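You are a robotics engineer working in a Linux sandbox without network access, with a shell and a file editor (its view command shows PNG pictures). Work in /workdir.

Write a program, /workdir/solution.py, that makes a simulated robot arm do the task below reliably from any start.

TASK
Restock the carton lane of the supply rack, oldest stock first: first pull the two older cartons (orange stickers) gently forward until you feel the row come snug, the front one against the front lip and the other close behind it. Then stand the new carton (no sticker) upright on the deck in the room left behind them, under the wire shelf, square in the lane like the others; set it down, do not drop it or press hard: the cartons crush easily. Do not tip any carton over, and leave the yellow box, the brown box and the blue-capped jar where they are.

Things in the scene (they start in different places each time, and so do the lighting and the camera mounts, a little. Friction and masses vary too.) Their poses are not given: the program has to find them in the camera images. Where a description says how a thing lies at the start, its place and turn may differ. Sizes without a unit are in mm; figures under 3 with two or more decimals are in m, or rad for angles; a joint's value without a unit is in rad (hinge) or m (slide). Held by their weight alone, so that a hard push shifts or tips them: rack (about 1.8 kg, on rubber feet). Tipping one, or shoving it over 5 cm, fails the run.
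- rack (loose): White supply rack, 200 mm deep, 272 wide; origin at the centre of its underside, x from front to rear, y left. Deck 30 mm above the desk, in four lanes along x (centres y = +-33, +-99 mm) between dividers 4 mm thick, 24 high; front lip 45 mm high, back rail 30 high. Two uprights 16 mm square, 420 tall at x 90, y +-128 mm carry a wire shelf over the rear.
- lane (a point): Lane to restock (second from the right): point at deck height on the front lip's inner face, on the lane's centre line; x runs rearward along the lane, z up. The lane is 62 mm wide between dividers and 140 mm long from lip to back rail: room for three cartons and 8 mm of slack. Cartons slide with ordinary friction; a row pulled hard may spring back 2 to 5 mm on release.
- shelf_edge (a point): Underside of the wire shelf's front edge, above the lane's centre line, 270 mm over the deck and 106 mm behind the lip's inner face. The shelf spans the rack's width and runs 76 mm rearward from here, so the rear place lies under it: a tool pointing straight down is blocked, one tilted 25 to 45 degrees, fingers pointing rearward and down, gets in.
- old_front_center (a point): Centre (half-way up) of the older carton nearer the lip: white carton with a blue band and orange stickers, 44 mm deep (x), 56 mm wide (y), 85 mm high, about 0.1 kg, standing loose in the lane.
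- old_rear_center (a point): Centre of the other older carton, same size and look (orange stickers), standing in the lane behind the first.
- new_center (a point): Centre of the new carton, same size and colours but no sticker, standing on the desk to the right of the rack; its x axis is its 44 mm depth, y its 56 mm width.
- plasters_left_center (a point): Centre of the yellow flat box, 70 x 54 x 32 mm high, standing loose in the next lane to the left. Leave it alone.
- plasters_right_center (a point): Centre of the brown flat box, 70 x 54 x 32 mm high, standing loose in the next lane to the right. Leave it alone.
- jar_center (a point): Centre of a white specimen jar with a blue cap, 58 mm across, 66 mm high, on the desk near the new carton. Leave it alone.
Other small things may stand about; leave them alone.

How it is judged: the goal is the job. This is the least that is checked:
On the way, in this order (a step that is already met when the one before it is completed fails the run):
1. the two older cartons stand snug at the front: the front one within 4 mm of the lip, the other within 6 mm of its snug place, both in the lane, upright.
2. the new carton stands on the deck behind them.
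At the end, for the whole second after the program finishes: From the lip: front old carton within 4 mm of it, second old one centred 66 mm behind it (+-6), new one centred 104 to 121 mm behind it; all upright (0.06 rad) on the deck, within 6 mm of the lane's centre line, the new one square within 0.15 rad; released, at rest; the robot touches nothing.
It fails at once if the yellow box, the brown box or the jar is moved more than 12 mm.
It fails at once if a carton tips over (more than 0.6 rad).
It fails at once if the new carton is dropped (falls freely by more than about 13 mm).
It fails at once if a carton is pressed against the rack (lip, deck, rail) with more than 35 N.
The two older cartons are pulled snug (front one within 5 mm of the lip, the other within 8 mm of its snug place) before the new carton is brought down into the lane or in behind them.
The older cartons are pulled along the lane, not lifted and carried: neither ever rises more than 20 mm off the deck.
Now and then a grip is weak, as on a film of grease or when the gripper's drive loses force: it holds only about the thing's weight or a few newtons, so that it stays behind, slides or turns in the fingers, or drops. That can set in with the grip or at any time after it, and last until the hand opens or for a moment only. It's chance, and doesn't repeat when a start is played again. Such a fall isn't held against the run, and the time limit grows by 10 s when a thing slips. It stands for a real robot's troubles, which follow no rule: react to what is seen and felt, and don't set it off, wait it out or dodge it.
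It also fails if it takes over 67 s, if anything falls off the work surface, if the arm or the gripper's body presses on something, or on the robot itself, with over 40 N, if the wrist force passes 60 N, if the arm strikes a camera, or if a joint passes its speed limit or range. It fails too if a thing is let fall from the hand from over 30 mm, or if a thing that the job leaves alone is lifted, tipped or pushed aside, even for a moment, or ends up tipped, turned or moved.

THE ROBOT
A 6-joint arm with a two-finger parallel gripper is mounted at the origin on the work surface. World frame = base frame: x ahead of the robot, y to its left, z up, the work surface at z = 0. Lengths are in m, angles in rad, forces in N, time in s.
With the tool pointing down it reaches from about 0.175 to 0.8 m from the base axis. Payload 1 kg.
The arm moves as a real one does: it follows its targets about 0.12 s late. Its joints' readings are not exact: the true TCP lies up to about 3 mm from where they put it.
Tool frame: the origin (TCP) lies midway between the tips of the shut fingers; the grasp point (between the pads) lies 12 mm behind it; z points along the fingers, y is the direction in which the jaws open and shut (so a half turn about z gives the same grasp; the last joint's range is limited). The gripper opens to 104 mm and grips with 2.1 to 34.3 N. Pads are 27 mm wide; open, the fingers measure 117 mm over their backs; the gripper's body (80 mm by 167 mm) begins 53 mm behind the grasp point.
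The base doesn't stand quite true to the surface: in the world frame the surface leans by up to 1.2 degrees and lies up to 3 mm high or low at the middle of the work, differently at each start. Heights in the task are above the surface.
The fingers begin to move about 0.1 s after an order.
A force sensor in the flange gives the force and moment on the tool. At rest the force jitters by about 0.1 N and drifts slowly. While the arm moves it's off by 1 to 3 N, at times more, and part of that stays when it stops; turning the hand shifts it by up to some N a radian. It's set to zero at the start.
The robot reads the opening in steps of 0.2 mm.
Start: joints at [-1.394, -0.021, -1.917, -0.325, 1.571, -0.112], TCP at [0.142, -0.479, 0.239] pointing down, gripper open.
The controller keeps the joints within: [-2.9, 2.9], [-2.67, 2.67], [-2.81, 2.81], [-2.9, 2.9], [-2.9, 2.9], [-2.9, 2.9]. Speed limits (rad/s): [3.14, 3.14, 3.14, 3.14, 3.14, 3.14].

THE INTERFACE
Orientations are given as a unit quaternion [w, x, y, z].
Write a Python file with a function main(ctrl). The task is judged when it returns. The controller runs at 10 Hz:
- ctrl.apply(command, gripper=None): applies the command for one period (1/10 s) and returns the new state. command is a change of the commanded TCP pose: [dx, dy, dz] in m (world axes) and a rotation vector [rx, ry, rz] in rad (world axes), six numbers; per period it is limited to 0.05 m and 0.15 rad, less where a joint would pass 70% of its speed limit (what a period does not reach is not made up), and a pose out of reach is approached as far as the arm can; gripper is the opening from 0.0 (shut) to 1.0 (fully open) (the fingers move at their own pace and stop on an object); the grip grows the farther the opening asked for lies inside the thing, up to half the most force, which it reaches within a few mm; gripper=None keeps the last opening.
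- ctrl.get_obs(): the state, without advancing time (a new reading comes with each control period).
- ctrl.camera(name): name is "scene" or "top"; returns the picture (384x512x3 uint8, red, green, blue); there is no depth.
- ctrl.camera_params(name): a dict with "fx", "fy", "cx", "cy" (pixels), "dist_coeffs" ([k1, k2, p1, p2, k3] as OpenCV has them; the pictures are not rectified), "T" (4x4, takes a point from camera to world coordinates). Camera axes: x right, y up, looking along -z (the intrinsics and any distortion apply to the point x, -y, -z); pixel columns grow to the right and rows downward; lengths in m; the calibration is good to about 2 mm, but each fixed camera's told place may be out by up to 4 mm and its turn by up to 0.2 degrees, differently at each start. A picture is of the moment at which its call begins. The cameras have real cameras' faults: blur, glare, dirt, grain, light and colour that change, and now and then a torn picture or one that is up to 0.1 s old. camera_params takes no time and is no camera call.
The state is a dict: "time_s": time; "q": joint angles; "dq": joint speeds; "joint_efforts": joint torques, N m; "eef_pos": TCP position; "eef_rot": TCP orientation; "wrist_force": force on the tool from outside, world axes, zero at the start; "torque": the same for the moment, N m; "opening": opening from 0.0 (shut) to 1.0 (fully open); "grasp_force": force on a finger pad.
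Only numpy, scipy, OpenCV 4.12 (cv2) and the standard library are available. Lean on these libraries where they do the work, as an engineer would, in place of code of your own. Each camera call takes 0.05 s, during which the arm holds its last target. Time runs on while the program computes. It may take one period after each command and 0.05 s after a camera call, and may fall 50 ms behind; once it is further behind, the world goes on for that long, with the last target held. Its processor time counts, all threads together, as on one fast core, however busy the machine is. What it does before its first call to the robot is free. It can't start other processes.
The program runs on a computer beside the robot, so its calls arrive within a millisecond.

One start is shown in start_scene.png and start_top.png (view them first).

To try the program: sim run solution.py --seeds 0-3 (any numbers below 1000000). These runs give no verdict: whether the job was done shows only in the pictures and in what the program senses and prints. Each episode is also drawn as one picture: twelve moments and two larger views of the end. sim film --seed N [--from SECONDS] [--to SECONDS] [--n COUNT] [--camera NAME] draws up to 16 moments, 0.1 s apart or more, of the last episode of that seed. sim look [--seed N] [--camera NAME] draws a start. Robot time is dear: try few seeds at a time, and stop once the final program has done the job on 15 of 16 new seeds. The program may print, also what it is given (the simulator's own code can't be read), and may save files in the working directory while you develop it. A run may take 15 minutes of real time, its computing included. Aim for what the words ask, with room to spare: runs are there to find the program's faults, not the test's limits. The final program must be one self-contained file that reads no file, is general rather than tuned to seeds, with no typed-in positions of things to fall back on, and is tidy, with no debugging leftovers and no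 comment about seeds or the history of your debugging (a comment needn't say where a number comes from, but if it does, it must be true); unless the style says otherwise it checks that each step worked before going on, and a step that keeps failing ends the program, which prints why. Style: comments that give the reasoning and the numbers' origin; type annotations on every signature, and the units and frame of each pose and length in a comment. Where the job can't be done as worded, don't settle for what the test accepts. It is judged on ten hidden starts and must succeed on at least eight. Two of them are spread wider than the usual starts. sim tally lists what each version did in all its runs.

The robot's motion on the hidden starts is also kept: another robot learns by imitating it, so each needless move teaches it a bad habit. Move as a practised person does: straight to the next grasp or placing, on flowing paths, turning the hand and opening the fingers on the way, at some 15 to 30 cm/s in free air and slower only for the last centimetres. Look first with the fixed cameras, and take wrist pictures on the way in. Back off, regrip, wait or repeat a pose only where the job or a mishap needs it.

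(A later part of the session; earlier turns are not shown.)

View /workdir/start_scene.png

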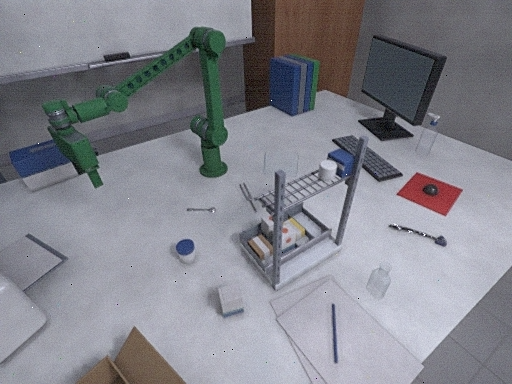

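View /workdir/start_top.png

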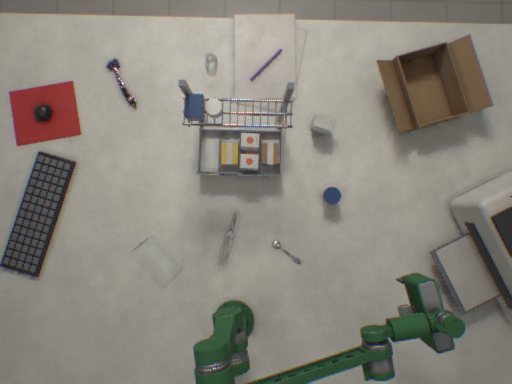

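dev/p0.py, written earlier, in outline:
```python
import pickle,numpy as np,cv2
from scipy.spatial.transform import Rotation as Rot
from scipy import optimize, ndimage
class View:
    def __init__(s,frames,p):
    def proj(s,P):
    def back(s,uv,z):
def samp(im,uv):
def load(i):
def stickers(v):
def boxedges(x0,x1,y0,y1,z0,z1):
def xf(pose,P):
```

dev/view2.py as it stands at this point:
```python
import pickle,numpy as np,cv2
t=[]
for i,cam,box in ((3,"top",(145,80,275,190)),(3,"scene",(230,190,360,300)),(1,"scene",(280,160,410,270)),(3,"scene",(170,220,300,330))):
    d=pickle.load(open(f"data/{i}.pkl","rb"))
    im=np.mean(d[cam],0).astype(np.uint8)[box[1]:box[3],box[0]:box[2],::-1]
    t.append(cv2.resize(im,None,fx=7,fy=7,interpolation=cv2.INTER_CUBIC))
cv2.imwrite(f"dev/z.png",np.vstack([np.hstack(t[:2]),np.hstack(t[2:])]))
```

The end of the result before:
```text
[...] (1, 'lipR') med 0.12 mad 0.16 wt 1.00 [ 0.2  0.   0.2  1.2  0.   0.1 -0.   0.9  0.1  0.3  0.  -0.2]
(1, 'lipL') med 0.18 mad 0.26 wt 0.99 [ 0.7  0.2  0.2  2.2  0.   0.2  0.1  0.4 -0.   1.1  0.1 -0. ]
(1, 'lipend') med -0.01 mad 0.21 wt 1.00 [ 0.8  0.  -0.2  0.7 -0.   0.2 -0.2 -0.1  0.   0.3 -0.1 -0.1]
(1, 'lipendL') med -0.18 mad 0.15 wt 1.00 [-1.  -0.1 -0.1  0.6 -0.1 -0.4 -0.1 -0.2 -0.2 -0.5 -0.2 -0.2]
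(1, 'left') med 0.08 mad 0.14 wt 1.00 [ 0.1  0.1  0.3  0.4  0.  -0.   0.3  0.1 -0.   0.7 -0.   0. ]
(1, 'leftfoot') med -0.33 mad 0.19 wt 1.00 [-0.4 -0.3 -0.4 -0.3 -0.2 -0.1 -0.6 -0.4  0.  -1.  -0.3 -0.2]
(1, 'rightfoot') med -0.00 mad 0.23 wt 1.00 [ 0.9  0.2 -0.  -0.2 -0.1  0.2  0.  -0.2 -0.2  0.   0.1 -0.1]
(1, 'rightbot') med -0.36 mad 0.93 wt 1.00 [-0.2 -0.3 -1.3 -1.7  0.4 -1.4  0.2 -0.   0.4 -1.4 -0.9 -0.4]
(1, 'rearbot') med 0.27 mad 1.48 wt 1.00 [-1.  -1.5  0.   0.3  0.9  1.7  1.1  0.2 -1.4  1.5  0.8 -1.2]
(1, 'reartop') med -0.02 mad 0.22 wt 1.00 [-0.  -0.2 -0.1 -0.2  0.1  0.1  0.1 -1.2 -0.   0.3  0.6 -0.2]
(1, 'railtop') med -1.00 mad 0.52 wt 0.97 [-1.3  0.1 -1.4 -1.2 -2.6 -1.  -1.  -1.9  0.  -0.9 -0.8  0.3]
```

```bash
cd /workdir; cat > dev/p3.py <<'E'
import sys; sys.path.insert(0,'dev')
from p0 import *
rows=[];m=[]
for i in range(12):
    t,s=load(i)
    r,g,b=np.log(cv2.GaussianBlur(s.rgb,(0,0),.8)+10).transpose(2,0,1)
    o=(b+g)/2-r; o=o-cv2.blur(o,(41,41))
    bl=b-g; 
    sub=o[190:350,120:300]
    teal=(o-1.5*np.clip(bl-cv2.blur(bl,(41,41))-.05,0,9)); teal=cv2.GaussianBlur(teal,(0,0),1.5)[205:345,125:275]
    y,x=np.unravel_index(teal.argmax(),teal.shape); y+=205;x+=125
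    print(i,s.back((x,y),.012).round(3),teal.max(), s.rgb[y,x])
    rows.append(cv2.resize(s.rgb[y-34:y+14,x-22:x+22,::-1]*(200/np.median(s.rgb[y-34:y+14,x-22:x+22])),None,fx=8,fy=8,interpolation=cv2.INTER_CUBIC).clip(0,255).astype(np.uint8))
    m.append(cv2.resize(np.clip(sub*600+60,0,255).astype(np.uint8),(352,312)))
cv2.imwrite("dev/z.png",np.vstack([np.hstack(rows[:6]),np.hstack(rows[6:]),np.hstack(m[:6])[...,None].repeat(3,2),np.hstack(m[6:])[...,None].repeat(3,2)]))
E
python3 dev/p3.py
```

View /workdir/dev/z.png

```text
0 [ 0.453 -0.411  0.012] 0.09311259 [59. 74. 74.]
1 [ 0.498 -0.334  0.012] 0.08490136 [50. 61. 66.]
2 [ 0.487 -0.233  0.012] 0.07698492 [67. 79. 83.]
3 [ 0.687 -0.462  0.012] 0.07366427 [156. 156. 150.]
4 [ 0.548 -0.015  0.012] 0.06613617 [68. 70. 74.]
5 [ 0.604 -0.363  0.012] 0.07827523 [70. 79. 78.]
6 [ 0.422 -0.258  0.012] 0.08231815 [71. 79. 85.]
7 [ 0.396 -0.261  0.012] 0.0989925 [56. 68. 77.]
8 [ 0.391 -0.398  0.012] 0.08465486 [ 88. 102. 109.]
9 [ 0.508 -0.044  0.012] 0.08946058 [72. 79. 79.]
10 [ 0.645 -0.476  0.012] 0.076139525 [144. 145. 140.]
11 [ 0.612 -0.489  0.012] 0.07098797 [154. 152. 145.]
```

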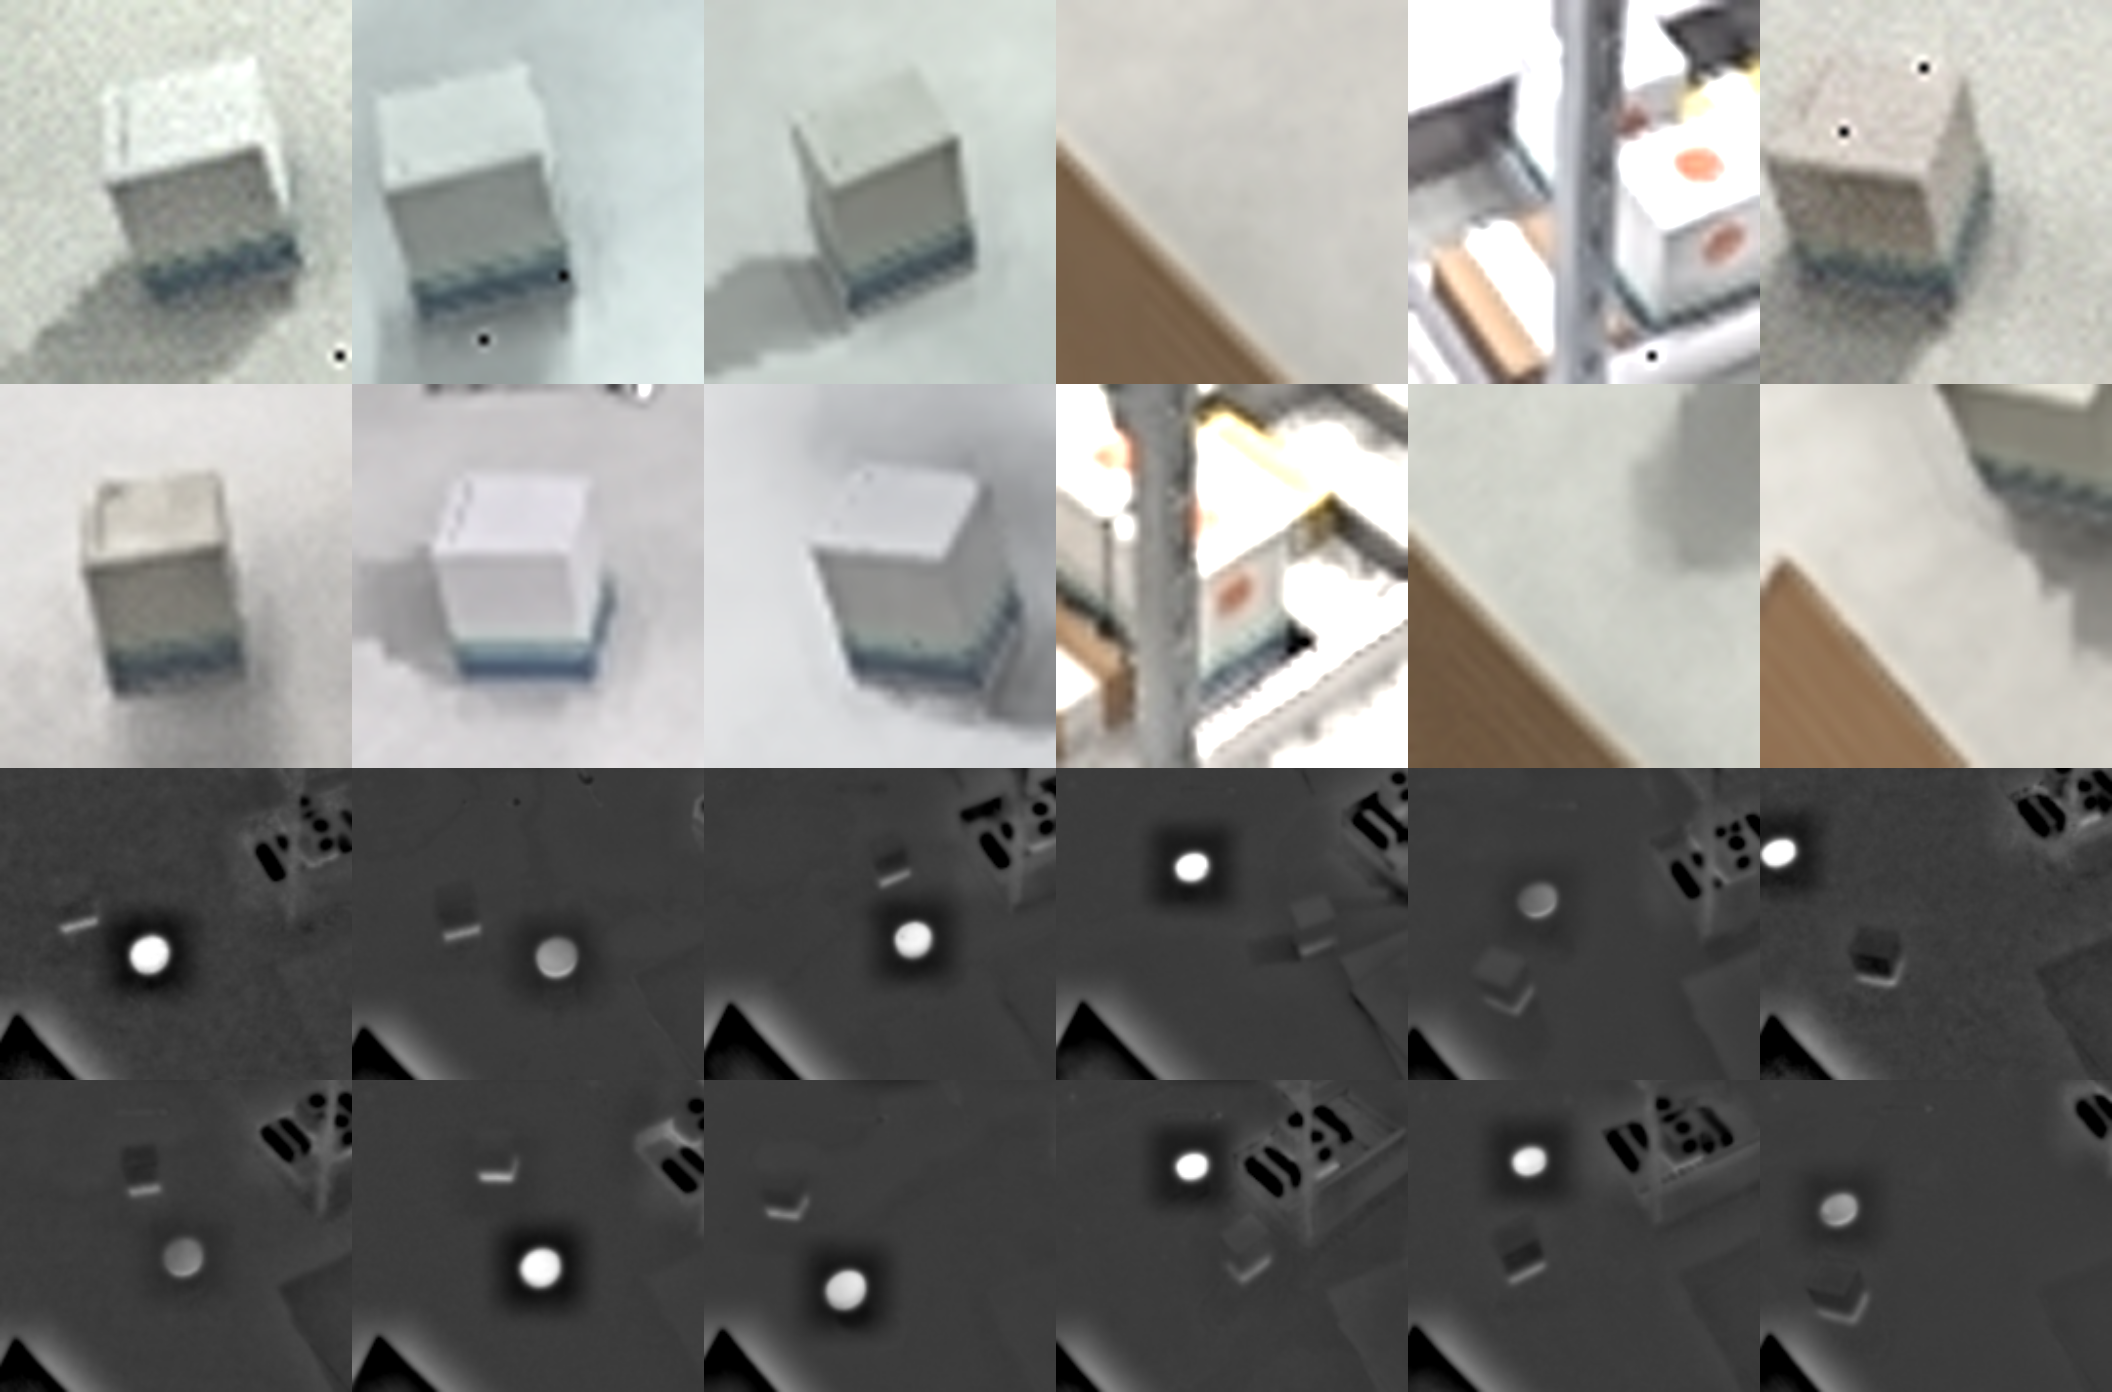

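```bash
cd /workdir; cat > dev/part1.py <<'E'
"""Restock the carton lane: pull the two older cartons snug, then stand the new one behind them.

Two fixed cameras give the poses of the rack and the cartons, by fitting their edges. The
cameras and the arm disagree by several mm, more than the lane's slack, so every contact is
made by feel, and the pulled carton serves to tie the pictures to the arm's own readings.

Units are m, rad, N and s. Frames:
  world   the robot's base: x ahead, y left, z up.
  lane    origin on the deck at the lip's inner face, on the centre line; x rearward, z up.
  carton  origin at the centre of the underside; x along the depth, y along the width, z up.
  tool    origin at the TCP; z along the fingers, y along the jaws' travel.
"""
from __future__ import annotations

from dataclasses import dataclass
from itertools import product
from typing import Any, Callable, Iterator, Sequence

import cv2
import numpy as np
from scipy import ndimage, optimize
from scipy.spatial.transform import Rotation

cv2.setNumThreads(1)  # all threads' processor time counts, so more of them gain nothing

Array = np.ndarray
MM = 1e-3

# Sizes from the task description, m.
DEPTH, WIDTH, HEIGHT = 44 * MM, 56 * MM, 85 * MM  # a carton
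LANE_IN_RACK = np.array([-96, -33, 30]) * MM  # rack frame; x is the lip, measured in pictures
RAIL_HEIGHT, FLAT_BOX_HEIGHT, JAR_HEIGHT = 30 * MM, 32 * MM, 66 * MM
SNUG_X = DEPTH * np.array([0.5, 1.5, 2.5])  # lane frame: centres of a snug row of three
BAND_Z = 12 * MM  # carton frame: middle of the blue band, measured in pictures


class Failure(Exception):
    """A step could not be done; the message says why."""


@dataclass(frozen=True)
class Pose:
    """A frame inside another (the world, unless stated): origin p in m, rotation matrix r."""

    p: Array
    r: Array

    def at(self, points: Any) -> Array:
        """Points (m) given in this frame, in the outer frame."""
        return np.asarray(points) @ self.r.T + self.p

    def local(self, points: Any) -> Array:
        """Points (m) given in the outer frame, in this frame."""
        return (np.asarray(points) - self.p) @ self.r

    def moved(self, x: float = 0.0, y: float = 0.0, z: float = 0.0) -> Pose:
        """This frame shifted along its own axes, m."""
        return Pose(self.at([x, y, z]), self.r)

    def inverse(self) -> Pose:
        return Pose(-self.p @ self.r, self.r.T)

    def __matmul__(self, inner: Pose) -> Pose:
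        return Pose(self.at(inner.p), self.r @ inner.r)


def turn(x: float = 0.0, y: float = 0.0, z: float = 0.0) -> Array:
    """Rotation matrix of a rotation vector, rad."""
    return cv2.Rodrigues(np.array([x, y, z], float))[0]


# ---------------------------------------------------------------------------------------------
# Pictures and line fitting
# ---------------------------------------------------------------------------------------------

# How a model line shows in a picture: a step up in brightness toward its `side`, a step of
# either sign, a thin dark line, or a thin blue band.
STEP, EITHER, DARK, BLUE = range(4)


@dataclass(frozen=True)
class Lines:
    """Straight pieces of a model: ends a and b (m) and a direction across, in its own frame."""

    a: Array
    b: Array
    side: Array
    kind: Array

    @staticmethod
    def cut(rows: Sequence[tuple], piece_mm: float) -> Lines:
        """From rows (a in mm, b in mm, side, kind). Short pieces let a hidden part drop out."""
        pieces = []
        for a, b, side, kind in rows:
            count = max(1, round(np.linalg.norm(np.subtract(b, a)) / piece_mm))
            ends = np.linspace(a, b, count + 1) * MM
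            pieces += [(ends[i], ends[i + 1], side, kind) for i in range(count)]
        return Lines(*(np.array(column) for column in zip(*pieces)))


class View:
    """One camera's picture, its geometry, and the filtered maps that lines are sought in."""

    def __init__(self, frames: Sequence[Array], params: dict, shift: Array) -> None:
        """shift: correction (m, world) to the camera's told place."""
        k = np.array([[params["fx"], 0, params["cx"]], [0, params["fy"], params["cy"]], [0, 0, 1]])
        to_world = np.asarray(params["T"])
        self.eye = to_world[:3, 3] + shift
        self.matrix = k @ np.diag([1, -1, -1]) @ to_world[:3, :3].T

        # The median of three frames drops a torn one and some of the grain.
        picture = frames[0]
        if len(frames) == 3:
            low, high = np.minimum(*frames[:2]), np.maximum(*frames[:2])
            picture = np.clip(frames[2], low, high)
        if np.any(params["dist_coeffs"]):
            picture = cv2.undistort(picture, k, np.asarray(params["dist_coeffs"]))
        rgb = picture.astype(np.float32)

        # Colour is read from log ratios, which shadows leave alone. A top-hat keeps only small
        # patches, which removes the light's own tint and large things such as the jar's cap.
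        red, green, blue = cv2.split(np.log(cv2.GaussianBlur(rgb, (0, 0), 0.8) + 10))
        self.orange = red - green
        self.band = cv2.morphologyEx((blue + green) / 2 - red, cv2.MORPH_TOPHAT, np.ones((7, 7)))
        self.band -= cv2.blur(self.band, (31, 31))

        # Blur mixes light, not pixel values: squaring undoes the gamma so edges stay in place.
        light = cv2.GaussianBlur(cv2.cvtColor(rgb, cv2.COLOR_RGB2GRAY) ** 2, (0, 0), 0.7)
        level = cv2.blur(light, (15, 15)) + 50
        self.maps = cv2.merge([cv2.Sobel(light, -1, 1, 0) / (8 * level),
                               cv2.Sobel(light, -1, 0, 1) / (8 * level),
                               cv2.Laplacian(light, -1) / level, self.band])

    def project(self, points: Array) -> Array:
        """Pixels (column, row) of world points."""
        h = (points - self.eye) @ self.matrix.T
        return h[..., :2] / h[..., 2:]

    def meet(self, pixel: Any, plane: Pose, height: float) -> Array:
        """World point where a pixel's ray is `height` m above the xy plane of `plane`."""
        ray = np.linalg.solve(self.matrix, [pixel[0], pixel[1], 1.0])
        return self.eye + ray * (height - plane.local(self.eye)[2]) / (ray @ plane.r[:, 2])

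    def evidence(self, lines: Lines, r: Array, p: Array, offsets: Array,
                 samples: int) -> tuple[Array, Array, Array]:
        """How strongly each line shows, with the model turned by r and placed at each of p.

        p is (n, 3), m, world; offsets are pixels across the line. Returns the strength
        (n, lines, offsets), and each line's middle and unit normal in the picture.
        """
        a, b, beside = (self.project(q @ r.T + p[:, None])
                        for q in (lines.a, lines.b, lines.a + lines.side * MM))
        normal = (b - a)[..., ::-1] * [-1, 1]
        normal /= np.linalg.norm(normal, axis=-1, keepdims=True) + 1e-9
        normal *= np.sign(np.sum((beside - a) * normal, axis=-1, keepdims=True))
        start = (a[:, :, None] + normal[:, :, None] * offsets[:, None]).astype(np.float32)
        run = (b - a).astype(np.float32)[:, :, None]
        mean = sum(cv2.remap(self.maps, (start + run * ((i + 0.5) / samples))
                             .reshape(len(p), -1, 2), None, cv2.INTER_LINEAR)
                   for i in range(samples)).reshape(*start.shape[:3], 4) / samples
        slope = mean[..., 0] * normal[..., :1] + mean[..., 1] * normal[..., 1:]
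        strength = np.choose(lines.kind[:, None], [slope, abs(slope), mean[..., 2], mean[..., 3]])
        return strength, (a + b) / 2, normal


CLEAR_LINE = 0.06  # strength of a plainly visible line; the desk's grain gives about 0.01


def match(view: View, lines: Lines, r: Array, p: Array) -> Array:
    """Share of the lines that show (up to 1), for the model turned by r at each of p (m, world)."""
    strength = view.evidence(lines, r, p, np.zeros(1), 4)[0][..., 0]
    return np.tanh(strength / CLEAR_LINE).mean(axis=1)


def fit_lines(views: Sequence[View], model: Callable[[View, Pose], Lines],
              place: Callable[[Array, int], Pose], start: Array, mean: Array, spread: Array,
              windows: Sequence[float]) -> Array:
    """Parameters x that lay the model, posed at place(x, view number), on the pictures.

    Each line is drawn to the evidence inside a window (pixels) that narrows from round to
    round; a line with faint or scattered evidence counts for little. mean and spread are a
    Gaussian prior on x.
    """
    offsets = np.linspace(-6, 6, 37)
    x = start
    models = [model(view, place(x, i)) for i, view in enumerate(views)]
    for window in windows:
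        targets = []
        for i, (view, lines) in enumerate(zip(views, models)):
            pose = place(x, i)
            strength, middle, normal = (
                q[0] for q in view.evidence(lines, pose.r, pose.p[None], offsets, 8))
            strength = np.maximum(strength, 0)
            nearness = np.exp(-0.5 * (offsets / window) ** 2)
            share = strength ** 3 * nearness + 1e-12
            share /= share.sum(axis=1, keepdims=True)
            # Dividing out the window's own pull toward zero makes the rounds converge quickly.
            offset = share @ offsets * (1 + 0.3 / window ** 2)
            scatter = share @ offsets ** 2 - (share @ offsets) ** 2
            weight = np.tanh((strength * nearness).max(axis=1) / CLEAR_LINE)
            weight /= np.sqrt(scatter + 0.05) * np.hypot(1, offset / window)
            targets.append(((lines.a + lines.b) / 2, middle + normal * offset[:, None],
                            normal * weight[:, None]))

        def residuals(trial: Array) -> Array:
            misses = [np.sum((view.project(place(trial, i).at(points)) - seen) * pull, axis=1)
                      for i, (view, (points, seen, pull)) in enumerate(zip(views, targets))]
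            return np.concatenate(misses + [(trial - mean) / spread])

        # The problem is nearly linear, so one Gauss-Newton step a round is enough.
        jacobian = optimize.approx_fprime(x, residuals, 1e-6)
        x = x - np.linalg.lstsq(jacobian, residuals(x), rcond=None)[0]
    return x


# ---------------------------------------------------------------------------------------------
# Finding the rack and the cartons
# ---------------------------------------------------------------------------------------------

X, Y, Z = np.eye(3)
WORLD = Pose(np.zeros(3), np.eye(3))


def rack_lines(view: View, rack: Pose) -> Lines:
    """The rack's lines that stand out from this viewpoint whatever the light (mm, rack frame).

    Sizes are the task's; the wires' places and the lip's x were measured in pictures.
    """
    eye = rack.local(view.eye) / MM
    overhead = eye[2] > 2 * np.hypot(eye[0], eye[1])
    rows = [((x, -125, 303), (x, 35, 303), X, DARK) for x in (13, 48, 83)]
    for y in (-128, 128):  # the dark uprights' outlines; from above, only their tops are free
        across = np.cross(Z, [90, y, 0] - eye)
        across /= np.linalg.norm(across)
        for side in (across, -across):
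            cx, cy = [90, y] + 8 * np.sign(side[:2])
            rows.append(((cx, cy, 350 if overhead else 40), (cx, cy, 415), side, STEP))
    if overhead:
        rows += [((20, y, 306), (78, y, 306), Y, DARK) for y in range(-120, 41, 20)]
        rows += [((-100, -130, 60), (-100, 130, 60), -X, STEP),  # lip
                 ((-85, 134, 54), (25, 134, 54), Y, STEP),  # dividers not hidden by cartons
                 ((-85, 66, 46), (25, 66, 46), Y, DARK),
                 ((-85, -134, 54), (25, -134, 54), -Y, STEP)]
    else:
        rows += [((-98, -132, 75), (-98, -70, 75), -X, STEP),  # lip: top edge, then both ends
                 ((-98, 80, 75), (-98, 132, 75), -X, STEP),
                 ((-100, -136, 35), (-100, -136, 72), -Y, STEP),
                 ((-96, 136, 56), (-96, 136, 74), Y, STEP),
                 ((-85, 132, 54), (25, 132, 54), Y, STEP),  # outer dividers
                 ((-90, -134, 30), (35, -134, 30), -Z, STEP),
                 ((100, -110, 30), (100, 110, 30), Z, STEP)]  # deck's rear edge
    return Lines.cut(rows, 35)


def carton_lines(view: View, carton: Pose) -> Lines:
    """The edges and blue band of the carton's faces that look toward the camera (carton frame)."""
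    half = np.array([DEPTH, WIDTH, HEIGHT]) / 2 / MM
    centre, axes = half * Z, np.eye(3)
    eye = carton.local(view.eye) / MM - centre
    facing = (abs(eye) - half) / np.linalg.norm(eye) * np.sign(eye)  # sine of each face's slant
    rows = []
    for along, (i, j) in enumerate([(1, 2), (0, 2), (0, 1)]):
        run = axes[along] * (half[along] - 3)
        for si, sj in product((-1, 1), repeat=2):
            # Both edges of a face seen nearly edge-on blur into one; keep the plainer faces.
            if max(si * facing[i], sj * facing[j]) > 0.2:
                middle = centre + si * half[i] * axes[i] + sj * half[j] * axes[j]
                rows.append((middle - run, middle + run, np.cross(run, eye), EITHER))
    for i in (0, 1):
        if abs(facing[i]) > 0.3:
            middle = np.sign(eye[i]) * half[i] * axes[i] + BAND_Z / MM * Z
            run = axes[1 - i] * (half[1 - i] - 3)
            rows.append((middle - run, middle + run, Z, BLUE))
    rows = [(a, b, side / np.linalg.norm(side), kind) for a, b, side, kind in rows]
    return Lines.cut(rows, 35)


def peaks(score: Array, floor: float, spacing: int) -> list[tuple[int, int]]:
    """Local maxima above floor as pixels (column, row), strongest first."""
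    rows, columns = np.nonzero((score == cv2.dilate(score, np.ones((spacing, spacing))))
                               & (score > floor))
    return [(columns[i], rows[i]) for i in np.argsort(-score[rows, columns])]


def find_stickers(top: View, plane: Pose, height: float) -> list[Array]:
    """World points of small round orange spots, taken to be `height` m above `plane`.

    A sticker is some 7 pixels across and, unlike a box or a pad, has no orange all round it.
    """
    ring = abs(np.hypot(*np.mgrid[-6:7, -6:7]) - 6) < 0.5
    smooth = cv2.GaussianBlur(top.orange, (0, 0), 1.5)
    score = smooth - cv2.dilate(smooth, ring.astype(np.uint8))
    spots = []
    for column, row in peaks(score[6:-6, 6:-6], 0.05, 9)[:8]:
        patch = top.orange[row + 1:row + 12, column + 1:column + 12]
        level = 0.4 * patch.max() + 0.6 * np.median(patch)
        down, right = ndimage.center_of_mass(np.clip(patch - level, 0, None))
        spots.append(top.meet((column + 1 + right, row + 1 + down), plane, height))
    return spots


def find_lane(views: Sequence[View]) -> tuple[Pose, Array]:
    """The lane's pose (world), and the shift of each camera (m, world) that makes them agree."""
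    # Two stickers one behind the other give the lane roughly: the strongest such pair is used.
    spots = find_stickers(views[0], WORLD, LANE_IN_RACK[2] + HEIGHT)
    pairs = [(i + j, a, b) for (i, a), (j, b) in product(enumerate(spots), repeat=2)
             if 0.038 < np.linalg.norm(b - a) < 0.105 and b[0] - a[0] > abs(b[1] - a[1])]
    for _, front, rear in sorted(pairs, key=lambda pair: pair[0]):
        heading = np.arctan2(rear[1] - front[1], rear[0] - front[0])
        middle = (front + rear) / 2 * [1, 1, 0]

        # The pair's middle lies 44 to 96 mm behind the lip, and its heading may be 0.12 rad off.
        slides = np.array(list(product(np.arange(-4, 57, 3), (27, 30, 33, 36, 39), [0]))) * MM
        trials = []
        for yaw in heading + np.linspace(-0.14, 0.14, 15):
            r = turn(z=yaw)
            places = middle + slides @ r.T
            score = sum(match(v, rack_lines(v, Pose(middle, r)), r, places) for v in views)
            trials.append((score.max(), *places[score.argmax()], yaw))

        # x: rack's place (3), yaw, the desk's lean (2), and each camera's error of place (2 x 3).
        def place(x: Array, view: int) -> Pose:
            error = x[6 + 3 * view:9 + 3 * view]
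            return Pose(x[:3] - error, turn(x[4], x[5]) @ turn(z=x[3]))

        def quality(x: Array) -> float:
            poses = [place(x, i) for i in range(len(views))]
            return np.mean([match(v, rack_lines(v, q), q.r, q.p[None])
                            for v, q in zip(views, poses)])

        # The prior's spreads are about half the limits that the task states.
        spread = np.r_[1, 1, 3 * MM, 1, 0.012, 0.012, np.full(6, 2.5 * MM)]
        starts = [np.r_[trial[1:], np.zeros(8)] for trial in sorted(trials, reverse=True)[:3]]
        x = max((fit_lines(views, rack_lines, place, s, s, spread, (3, 2.5, 2, 1.5, 1, 1, .7, .7))
                 for s in starts), key=quality)
        DBG["rack"] = (x, quality(x))
        if quality(x) > 0.5:
            rack = Pose(x[:3], place(x, 0).r)
            return rack.moved(*LANE_IN_RACK), x[6:].reshape(2, 3)
    raise Failure("the rack with its two stickered cartons is not to be seen")


def find_old_cartons(top: View, lane: Pose) -> Array | None:
    """Centres of the older cartons' tops (m, lane frame), front one first; None if not seen."""
    spots = [lane.local(spot) for spot in find_stickers(top, lane, HEIGHT)]
    inside = [q for q in spots if abs(q[1]) < 10 * MM and 10 * MM < q[0] < 130 * MM][:2]
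    return np.array(sorted(inside, key=lambda q: q[0])) if len(inside) == 2 else None


def carton_match(views: Sequence[View], r: Array, places: Array) -> Array:
    """How well a carton turned by r shows at each of places (m, world), up to 1."""
    pose = Pose(places.mean(axis=0), r)
    shares = [(len(lines.kind), match(view, lines, r, places))
              for view in views for lines in [carton_lines(view, pose)]]
    return sum(count * share for count, share in shares) / sum(count for count, _ in shares)


def find_new_carton(views: Sequence[View], lane: Pose) -> Pose:
    """The pose (world) of the carton standing on the desk, its x axis roughly the lane's.

    White on white, it can vanish from above, but the side camera always shows its blue band.
    """
    desk = lane.moved(z=-LANE_IN_RACK[2])
    scene = views[1]
    bands = [scene.meet(pixel, desk, BAND_Z)
             for pixel in peaks(cv2.GaussianBlur(scene.band, (0, 0), 1.5), 0.02, 15)]
    # Keep what lies right of the rack, whose side is at y = -103 mm, and within reach.
    bands = [q for q in bands if desk.local(q)[1] < -0.11 and 0.3 < np.hypot(q[0], q[1]) < 0.85
             and q[0] > 0.2][:5]
    grid = np.array(list(product(np.arange(-32, 33, 4), np.arange(-32, 33, 4), [0]))) * MM
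    trials = []
    for band in bands:
        away = desk.local(band) - desk.local(scene.eye)
        around = desk.local(band) + 0.02 * away / np.linalg.norm(away[:2])  # behind its face
        places = desk.at(grid + around * [1, 1, 0])
        for yaw in np.linspace(-np.pi / 2, np.pi / 2, 15, endpoint=False):
            score = carton_match(views, desk.r @ turn(z=yaw), places)
            trials.append((score.max(), *desk.local(places[score.argmax()]), yaw))

    # x: place (3) and yaw on the desk, and what is left of the cameras' disagreement (2).
    def place(x: Array, view: int) -> Pose:
        return desk @ Pose(x[:3] + (view - 0.5) * np.r_[x[4:], 0], turn(z=x[3]))

    spread = np.array([1, 1, 2 * MM, 1, 2 * MM, 2 * MM])
    fits = []
    for trial in sorted(trials, reverse=True)[:4]:
        start = np.r_[trial[1:], 0, 0]
        x = fit_lines(views, carton_lines, place, start, start, spread, (1.5, 1, 1, 0.7, 0.7))
        yaw = (x[3] + np.pi / 2) % np.pi - np.pi / 2
        carton = desk @ Pose(x[:3], turn(z=yaw))
        fits.append((carton_match(views, carton.r, carton.p[None])[0], carton))
    DBG["new"] = ([round(f[0], 2) for f in fits], sorted(trials, reverse=True)[::15])
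    quality, carton = max(fits, key=lambda fit: fit[0], default=(0.0, None))
    if quality < 0.4:
        raise Failure("the new carton is not to be seen standing on the desk")
    return carton
DBG = {}
E
cat > dev/tp.py <<'E'
import sys,pickle,time,glob,os; sys.path.insert(0,'dev')
from part1 import *
np.set_printoptions(precision=1,suppress=True,linewidth=220)
tiles=[]
ids=[int(a) for a in sys.argv[1:]] or sorted(int(os.path.basename(f)[:-4]) for f in glob.glob("data/*.pkl"))
for i in ids:
    d=pickle.load(open(f"data/{i}.pkl","rb"))
    for fs in (slice(0,3),slice(2,5)):
      if len(d["top"][fs])<3: continue
      t0=time.process_time()
      vs=[View(d[c][fs],d[c+"_p"],np.zeros(3)) for c in ("top","scene")]
      t1=time.process_time()
      lane,sh=find_lane(vs); t2=time.process_time()
      for v,s in zip(vs,sh): v.eye=v.eye+s
      old=find_old_cartons(vs[0],lane); c=find_new_carton(vs,lane); t3=time.process_time()
      l=lane.inverse()@c
      print(i,DBG["rack"][0]*1e3,"q%.2f"%DBG["rack"][1],old[:,:2].ravel()*1e3,"|",l.p*1e3,"%.1f"%np.degrees(np.arctan2(l.r[1,0],l.r[0,0])),np.array(DBG["new"][0])*100,"%.2f %.2f %.2f"%(t1-t0,t2-t1,t3-t2))
    row=[]
    for v,cn in zip(vs,("top","scene")):
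        u=v.project(c.at([0,0,.04])).astype(int); x0,y0=u-22;k=7
        im=np.median(d[cn],0)[y0:y0+44,x0:x0+44,::-1]; im=cv2.resize((im*170/np.median(im)).clip(0,255).astype(np.uint8),None,fx=k,fy=k,interpolation=cv2.INTER_CUBIC)
        L=carton_lines(v,c)
        for a,b in zip(L.a,L.b):
            A,B=((v.project(c.at([a,b]))-[x0,y0]+.5)*k).astype(int); cv2.line(im,tuple(A),tuple(B),(0,0,255),1)
        row.append(im)
    tiles.append(np.hstack(row))
while len(tiles)%3: tiles.append(tiles[0]*0)
cv2.imwrite("dev/z.png",np.vstack([np.hstack(tiles[j:j+3]) for j in range(0,len(tiles),3)]))
E
OPENBLAS_NUM_THREADS=1 python3 dev/tp.py
```

View /workdir/dev/z.png

```text
0 [ 577.3   20.5    2.2 -150.5    9.2    0.4   -3.5    0.1   -0.9    3.5   -0.1   -0.6] q0.89 [ 45.1   0.7 107.3   1.5] | [  27.2 -392.5  -30.5] -9.0 [84. 85. 85. 85.] 0.02 0.15 0.18
0 [ 577.2   20.4    2.2 -150.9    9.     0.3   -3.5    0.1   -1.     3.5   -0.1   -0.6] q0.90 [ 45.1   0.7 107.3   1.5] | [  27.3 -392.6  -30.4] -9.1 [86. 85. 86. 85.] 0.01 0.13 0.20
1 [586.6 260.9  -5.4 181.1   3.2  19.4  -1.4  -1.9   0.1   1.4   1.9   3.6] q0.90 [ 33.1  -0.6 103.8  -1.2] | [-126.6 -533.1  -30.6] -32.9 [91. 91. 77. 77.] 0.02 0.14 0.16
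1 [586.6 260.9  -5.4 181.1   3.3  19.4  -1.4  -1.9   0.1   1.4   1.9   3.6] q0.90 [ 33.1  -0.7 103.8  -1.2] | [-126.5 -533.1  -30.6] -32.9 [91. 91. 91. 91.] 0.01 0.14 0.18
2 [ 577.4   47.7    0.9 -116.2   17.1   -2.8   -2.6    0.9   -3.1    2.6   -0.9    2.4] q0.88 [ 41.6   1.1 101.5   0.7] | [  22.3 -243.7  -29.2] -9.1 [79. 77. 76. 79.] 0.01 0.14 0.20
2 [ 577.4   47.6    1.  -116.1   17.1   -2.8   -2.5    0.9   -3.2    2.5   -0.9    2.5] q0.88 [ 41.6   1.2 101.1   0.6] | [  22.5 -243.5  -29.2] -9.8 [78. 77. 75. 78.] 0.01 0.15 0.21
3 [584.4 115.3  -4.5  55.2   9.1 -19.4  -1.7   2.1   0.4   1.7  -2.1   2.7] q0.79 [ 32.9  -0.5 111.7  -1.4] | [ 145.4 -279.3  -28.9] -19.0 [92. 92. 92. 92.] 0.01 0.13 0.20
3 [584.4 115.3  -4.5  55.2   9.1 -19.4  -1.7   2.1   0.5   1.7  -2.1   2.7] q0.79 [ 32.9  -0.4 111.7  -1.4] | [ 145.4 -279.3  -28.9] -18.8 [93. 93. 92. 93.] 0.01 0.13 0.19
4 [ 587.6   29.3    0.9 -120.9   -1.6   11.2   -1.6    1.5    0.1    1.6   -1.5   -0.7] q0.81 [ 39.1  -0.1 111.8  -0.1] | [ 133.6 -389.4  -31.8] -50.2 [80. 80. 79. 80.] 0.01 0.14 0.17
4 [ 587.6   29.3    0.9 -120.9   -1.6   11.2   -1.6    1.5    0.     1.6   -1.5   -0.7] q0.81 [ 39.2  -0.1 111.9  -0.1] | [ 133.8 -389.4  -31.7] -49.5 [80. 80. 78. 80.] 0.01 0.13 0.16
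5 [511.3  94.7  -1.6 -52.8  18.1   2.3  -1.5   0.9  -1.2   1.5  -0.9   2.3] q0.91 [32.1  0.  95.3  1.2] | [ 180.9 -423.   -30.4] -42.2 [80. 80. 80. 64.] 0.01 0.13 0.20
5 [511.2  94.7  -1.6 -52.9  18.2   2.4  -1.5   0.9  -1.2   1.5  -0.9   2.3] q0.91 [32.1  0.  95.3  1.2] | [ 180.9 -423.   -30.4] -42.0 [81. 73. 81. 71.] 0.01 0.14 0.21
6 [552.5  83.6   1.2 -16.1   0.9  13.5  -0.8   1.4  -1.5   0.8  -1.4   0.6] q0.84 [ 43.8   0.8 107.1  -1.2] | [ -43.4 -304.7  -31.3] -26.5 [87. 87. 87. 71.] 0.01 0.13 0.21
6 [552.5  83.6   1.3 -15.9   0.9  13.4  -0.8   1.4  -1.6   0.8  -1.4   0.7] q0.84 [ 44.2   0.7 107.1  -1.1] | [ -43.6 -304.8  -31.3] -26.2 [87. 87. 87. 76.] 0.01 0.14 0.19
7 [615.3  75.1   0.1 -74.2  14.1 -11.5  -0.1   1.4   1.8   0.1  -1.4  -1.9] q0.89 [ 36.8   0.5 113.5   0.1] | [-111.6 -309.8  -29.2] -22.3 [82. 81. 81. 73.] 0.01 0.14 0.20
7 [615.3  75.1   0.1 -74.2  14.  -11.5  -0.1   1.4   1.8   0.1  -1.4  -1.9] q0.89 [ 36.8   0.5 113.5   0.1] | [-111.5 -309.9  -29.2] -22.5 [83. 81. 82. 73.] 0.01 0.13 0.21
8 [602.4 247.2  -4.3 125.5   0.2   7.2  -0.2   0.5  -0.1   0.2  -0.5   3.1] q0.77 [42.7 -0.4 94.4 -0.8] | [-199.7 -557.5  -30.2] -54.4 [72. 76. 76. 63.] 0.01 0.13 0.22
8 [602.3 247.2  -4.2 125.5   0.1   7.2  -0.2   0.6  -0.3   0.2  -0.6   3.2] q0.76 [42.8 -0.4 94.4 -0.8] | [-199.6 -557.4  -30.2] -54.4 [75. 71. 76. 58.] 0.01 0.14 0.22
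9 [517.3 -35.2  -3.3 119.2  -6.3  10.6  -4.9   1.2   0.1   4.9  -1.2   2.3] q0.84 [43.   0.6 94.8  0. ] | [ 149.2 -185.3  -30.2] 0.2 [86. 85. 86. 79.] 0.01 0.13 0.15
9 [517.3 -35.1  -3.4 119.1  -6.1  10.6  -4.9   1.2   0.2   4.9  -1.2   2.2] q0.84 [43.1  0.6 94.6 -0.2] | [ 149.  -185.7  -30. ] 1.3 [86. 84. 85. 78.] 0.01 0.13 0.14
10 [ 541.3  -26.3   -0.7 -100.6    7.8   11.8   -0.5    1.9   -0.5    0.5   -1.9    1. ] q0.85 [ 37.8  -0.4 102.2   1.2] | [ 138.6 -295.7  -31.4] 0.5 [93. 91. 91. 74.] 0.01 0.12 0.18
10 [ 541.3  -26.3   -0.7 -100.7    7.8   11.8   -0.5    2.    -0.5    0.5   -2.     1. ] q0.85 [ 37.8  -0.4 102.2   1.3] | [ 138.6 -295.7  -31.4] 0.5 [93. 91. 91. 74.] 0.01 0.13 0.19
11 [ 518.   191.4   -3.2 -139.1   -5.1   -4.3    0.    -0.3   -0.6   -0.     0.3    2.8] q0.70 [ 33.6   1.2 115.2   0.2] | [ 227.2 -569.6  -30.2] -37.8 [74. 74. 74. 74.] 0.01 0.14 0.19
11 [ 518.   191.4   -3.  -138.9   -5.1   -4.3    0.1   -0.3   -0.8   -0.1    0.3    2.9] q0.69 [ 33.2   1.  115.1   0.1] | [ 227.2 -569.6  -30.1] -38.2 [73. 73. 72. 72.] 0.01 0.12 0.20
```

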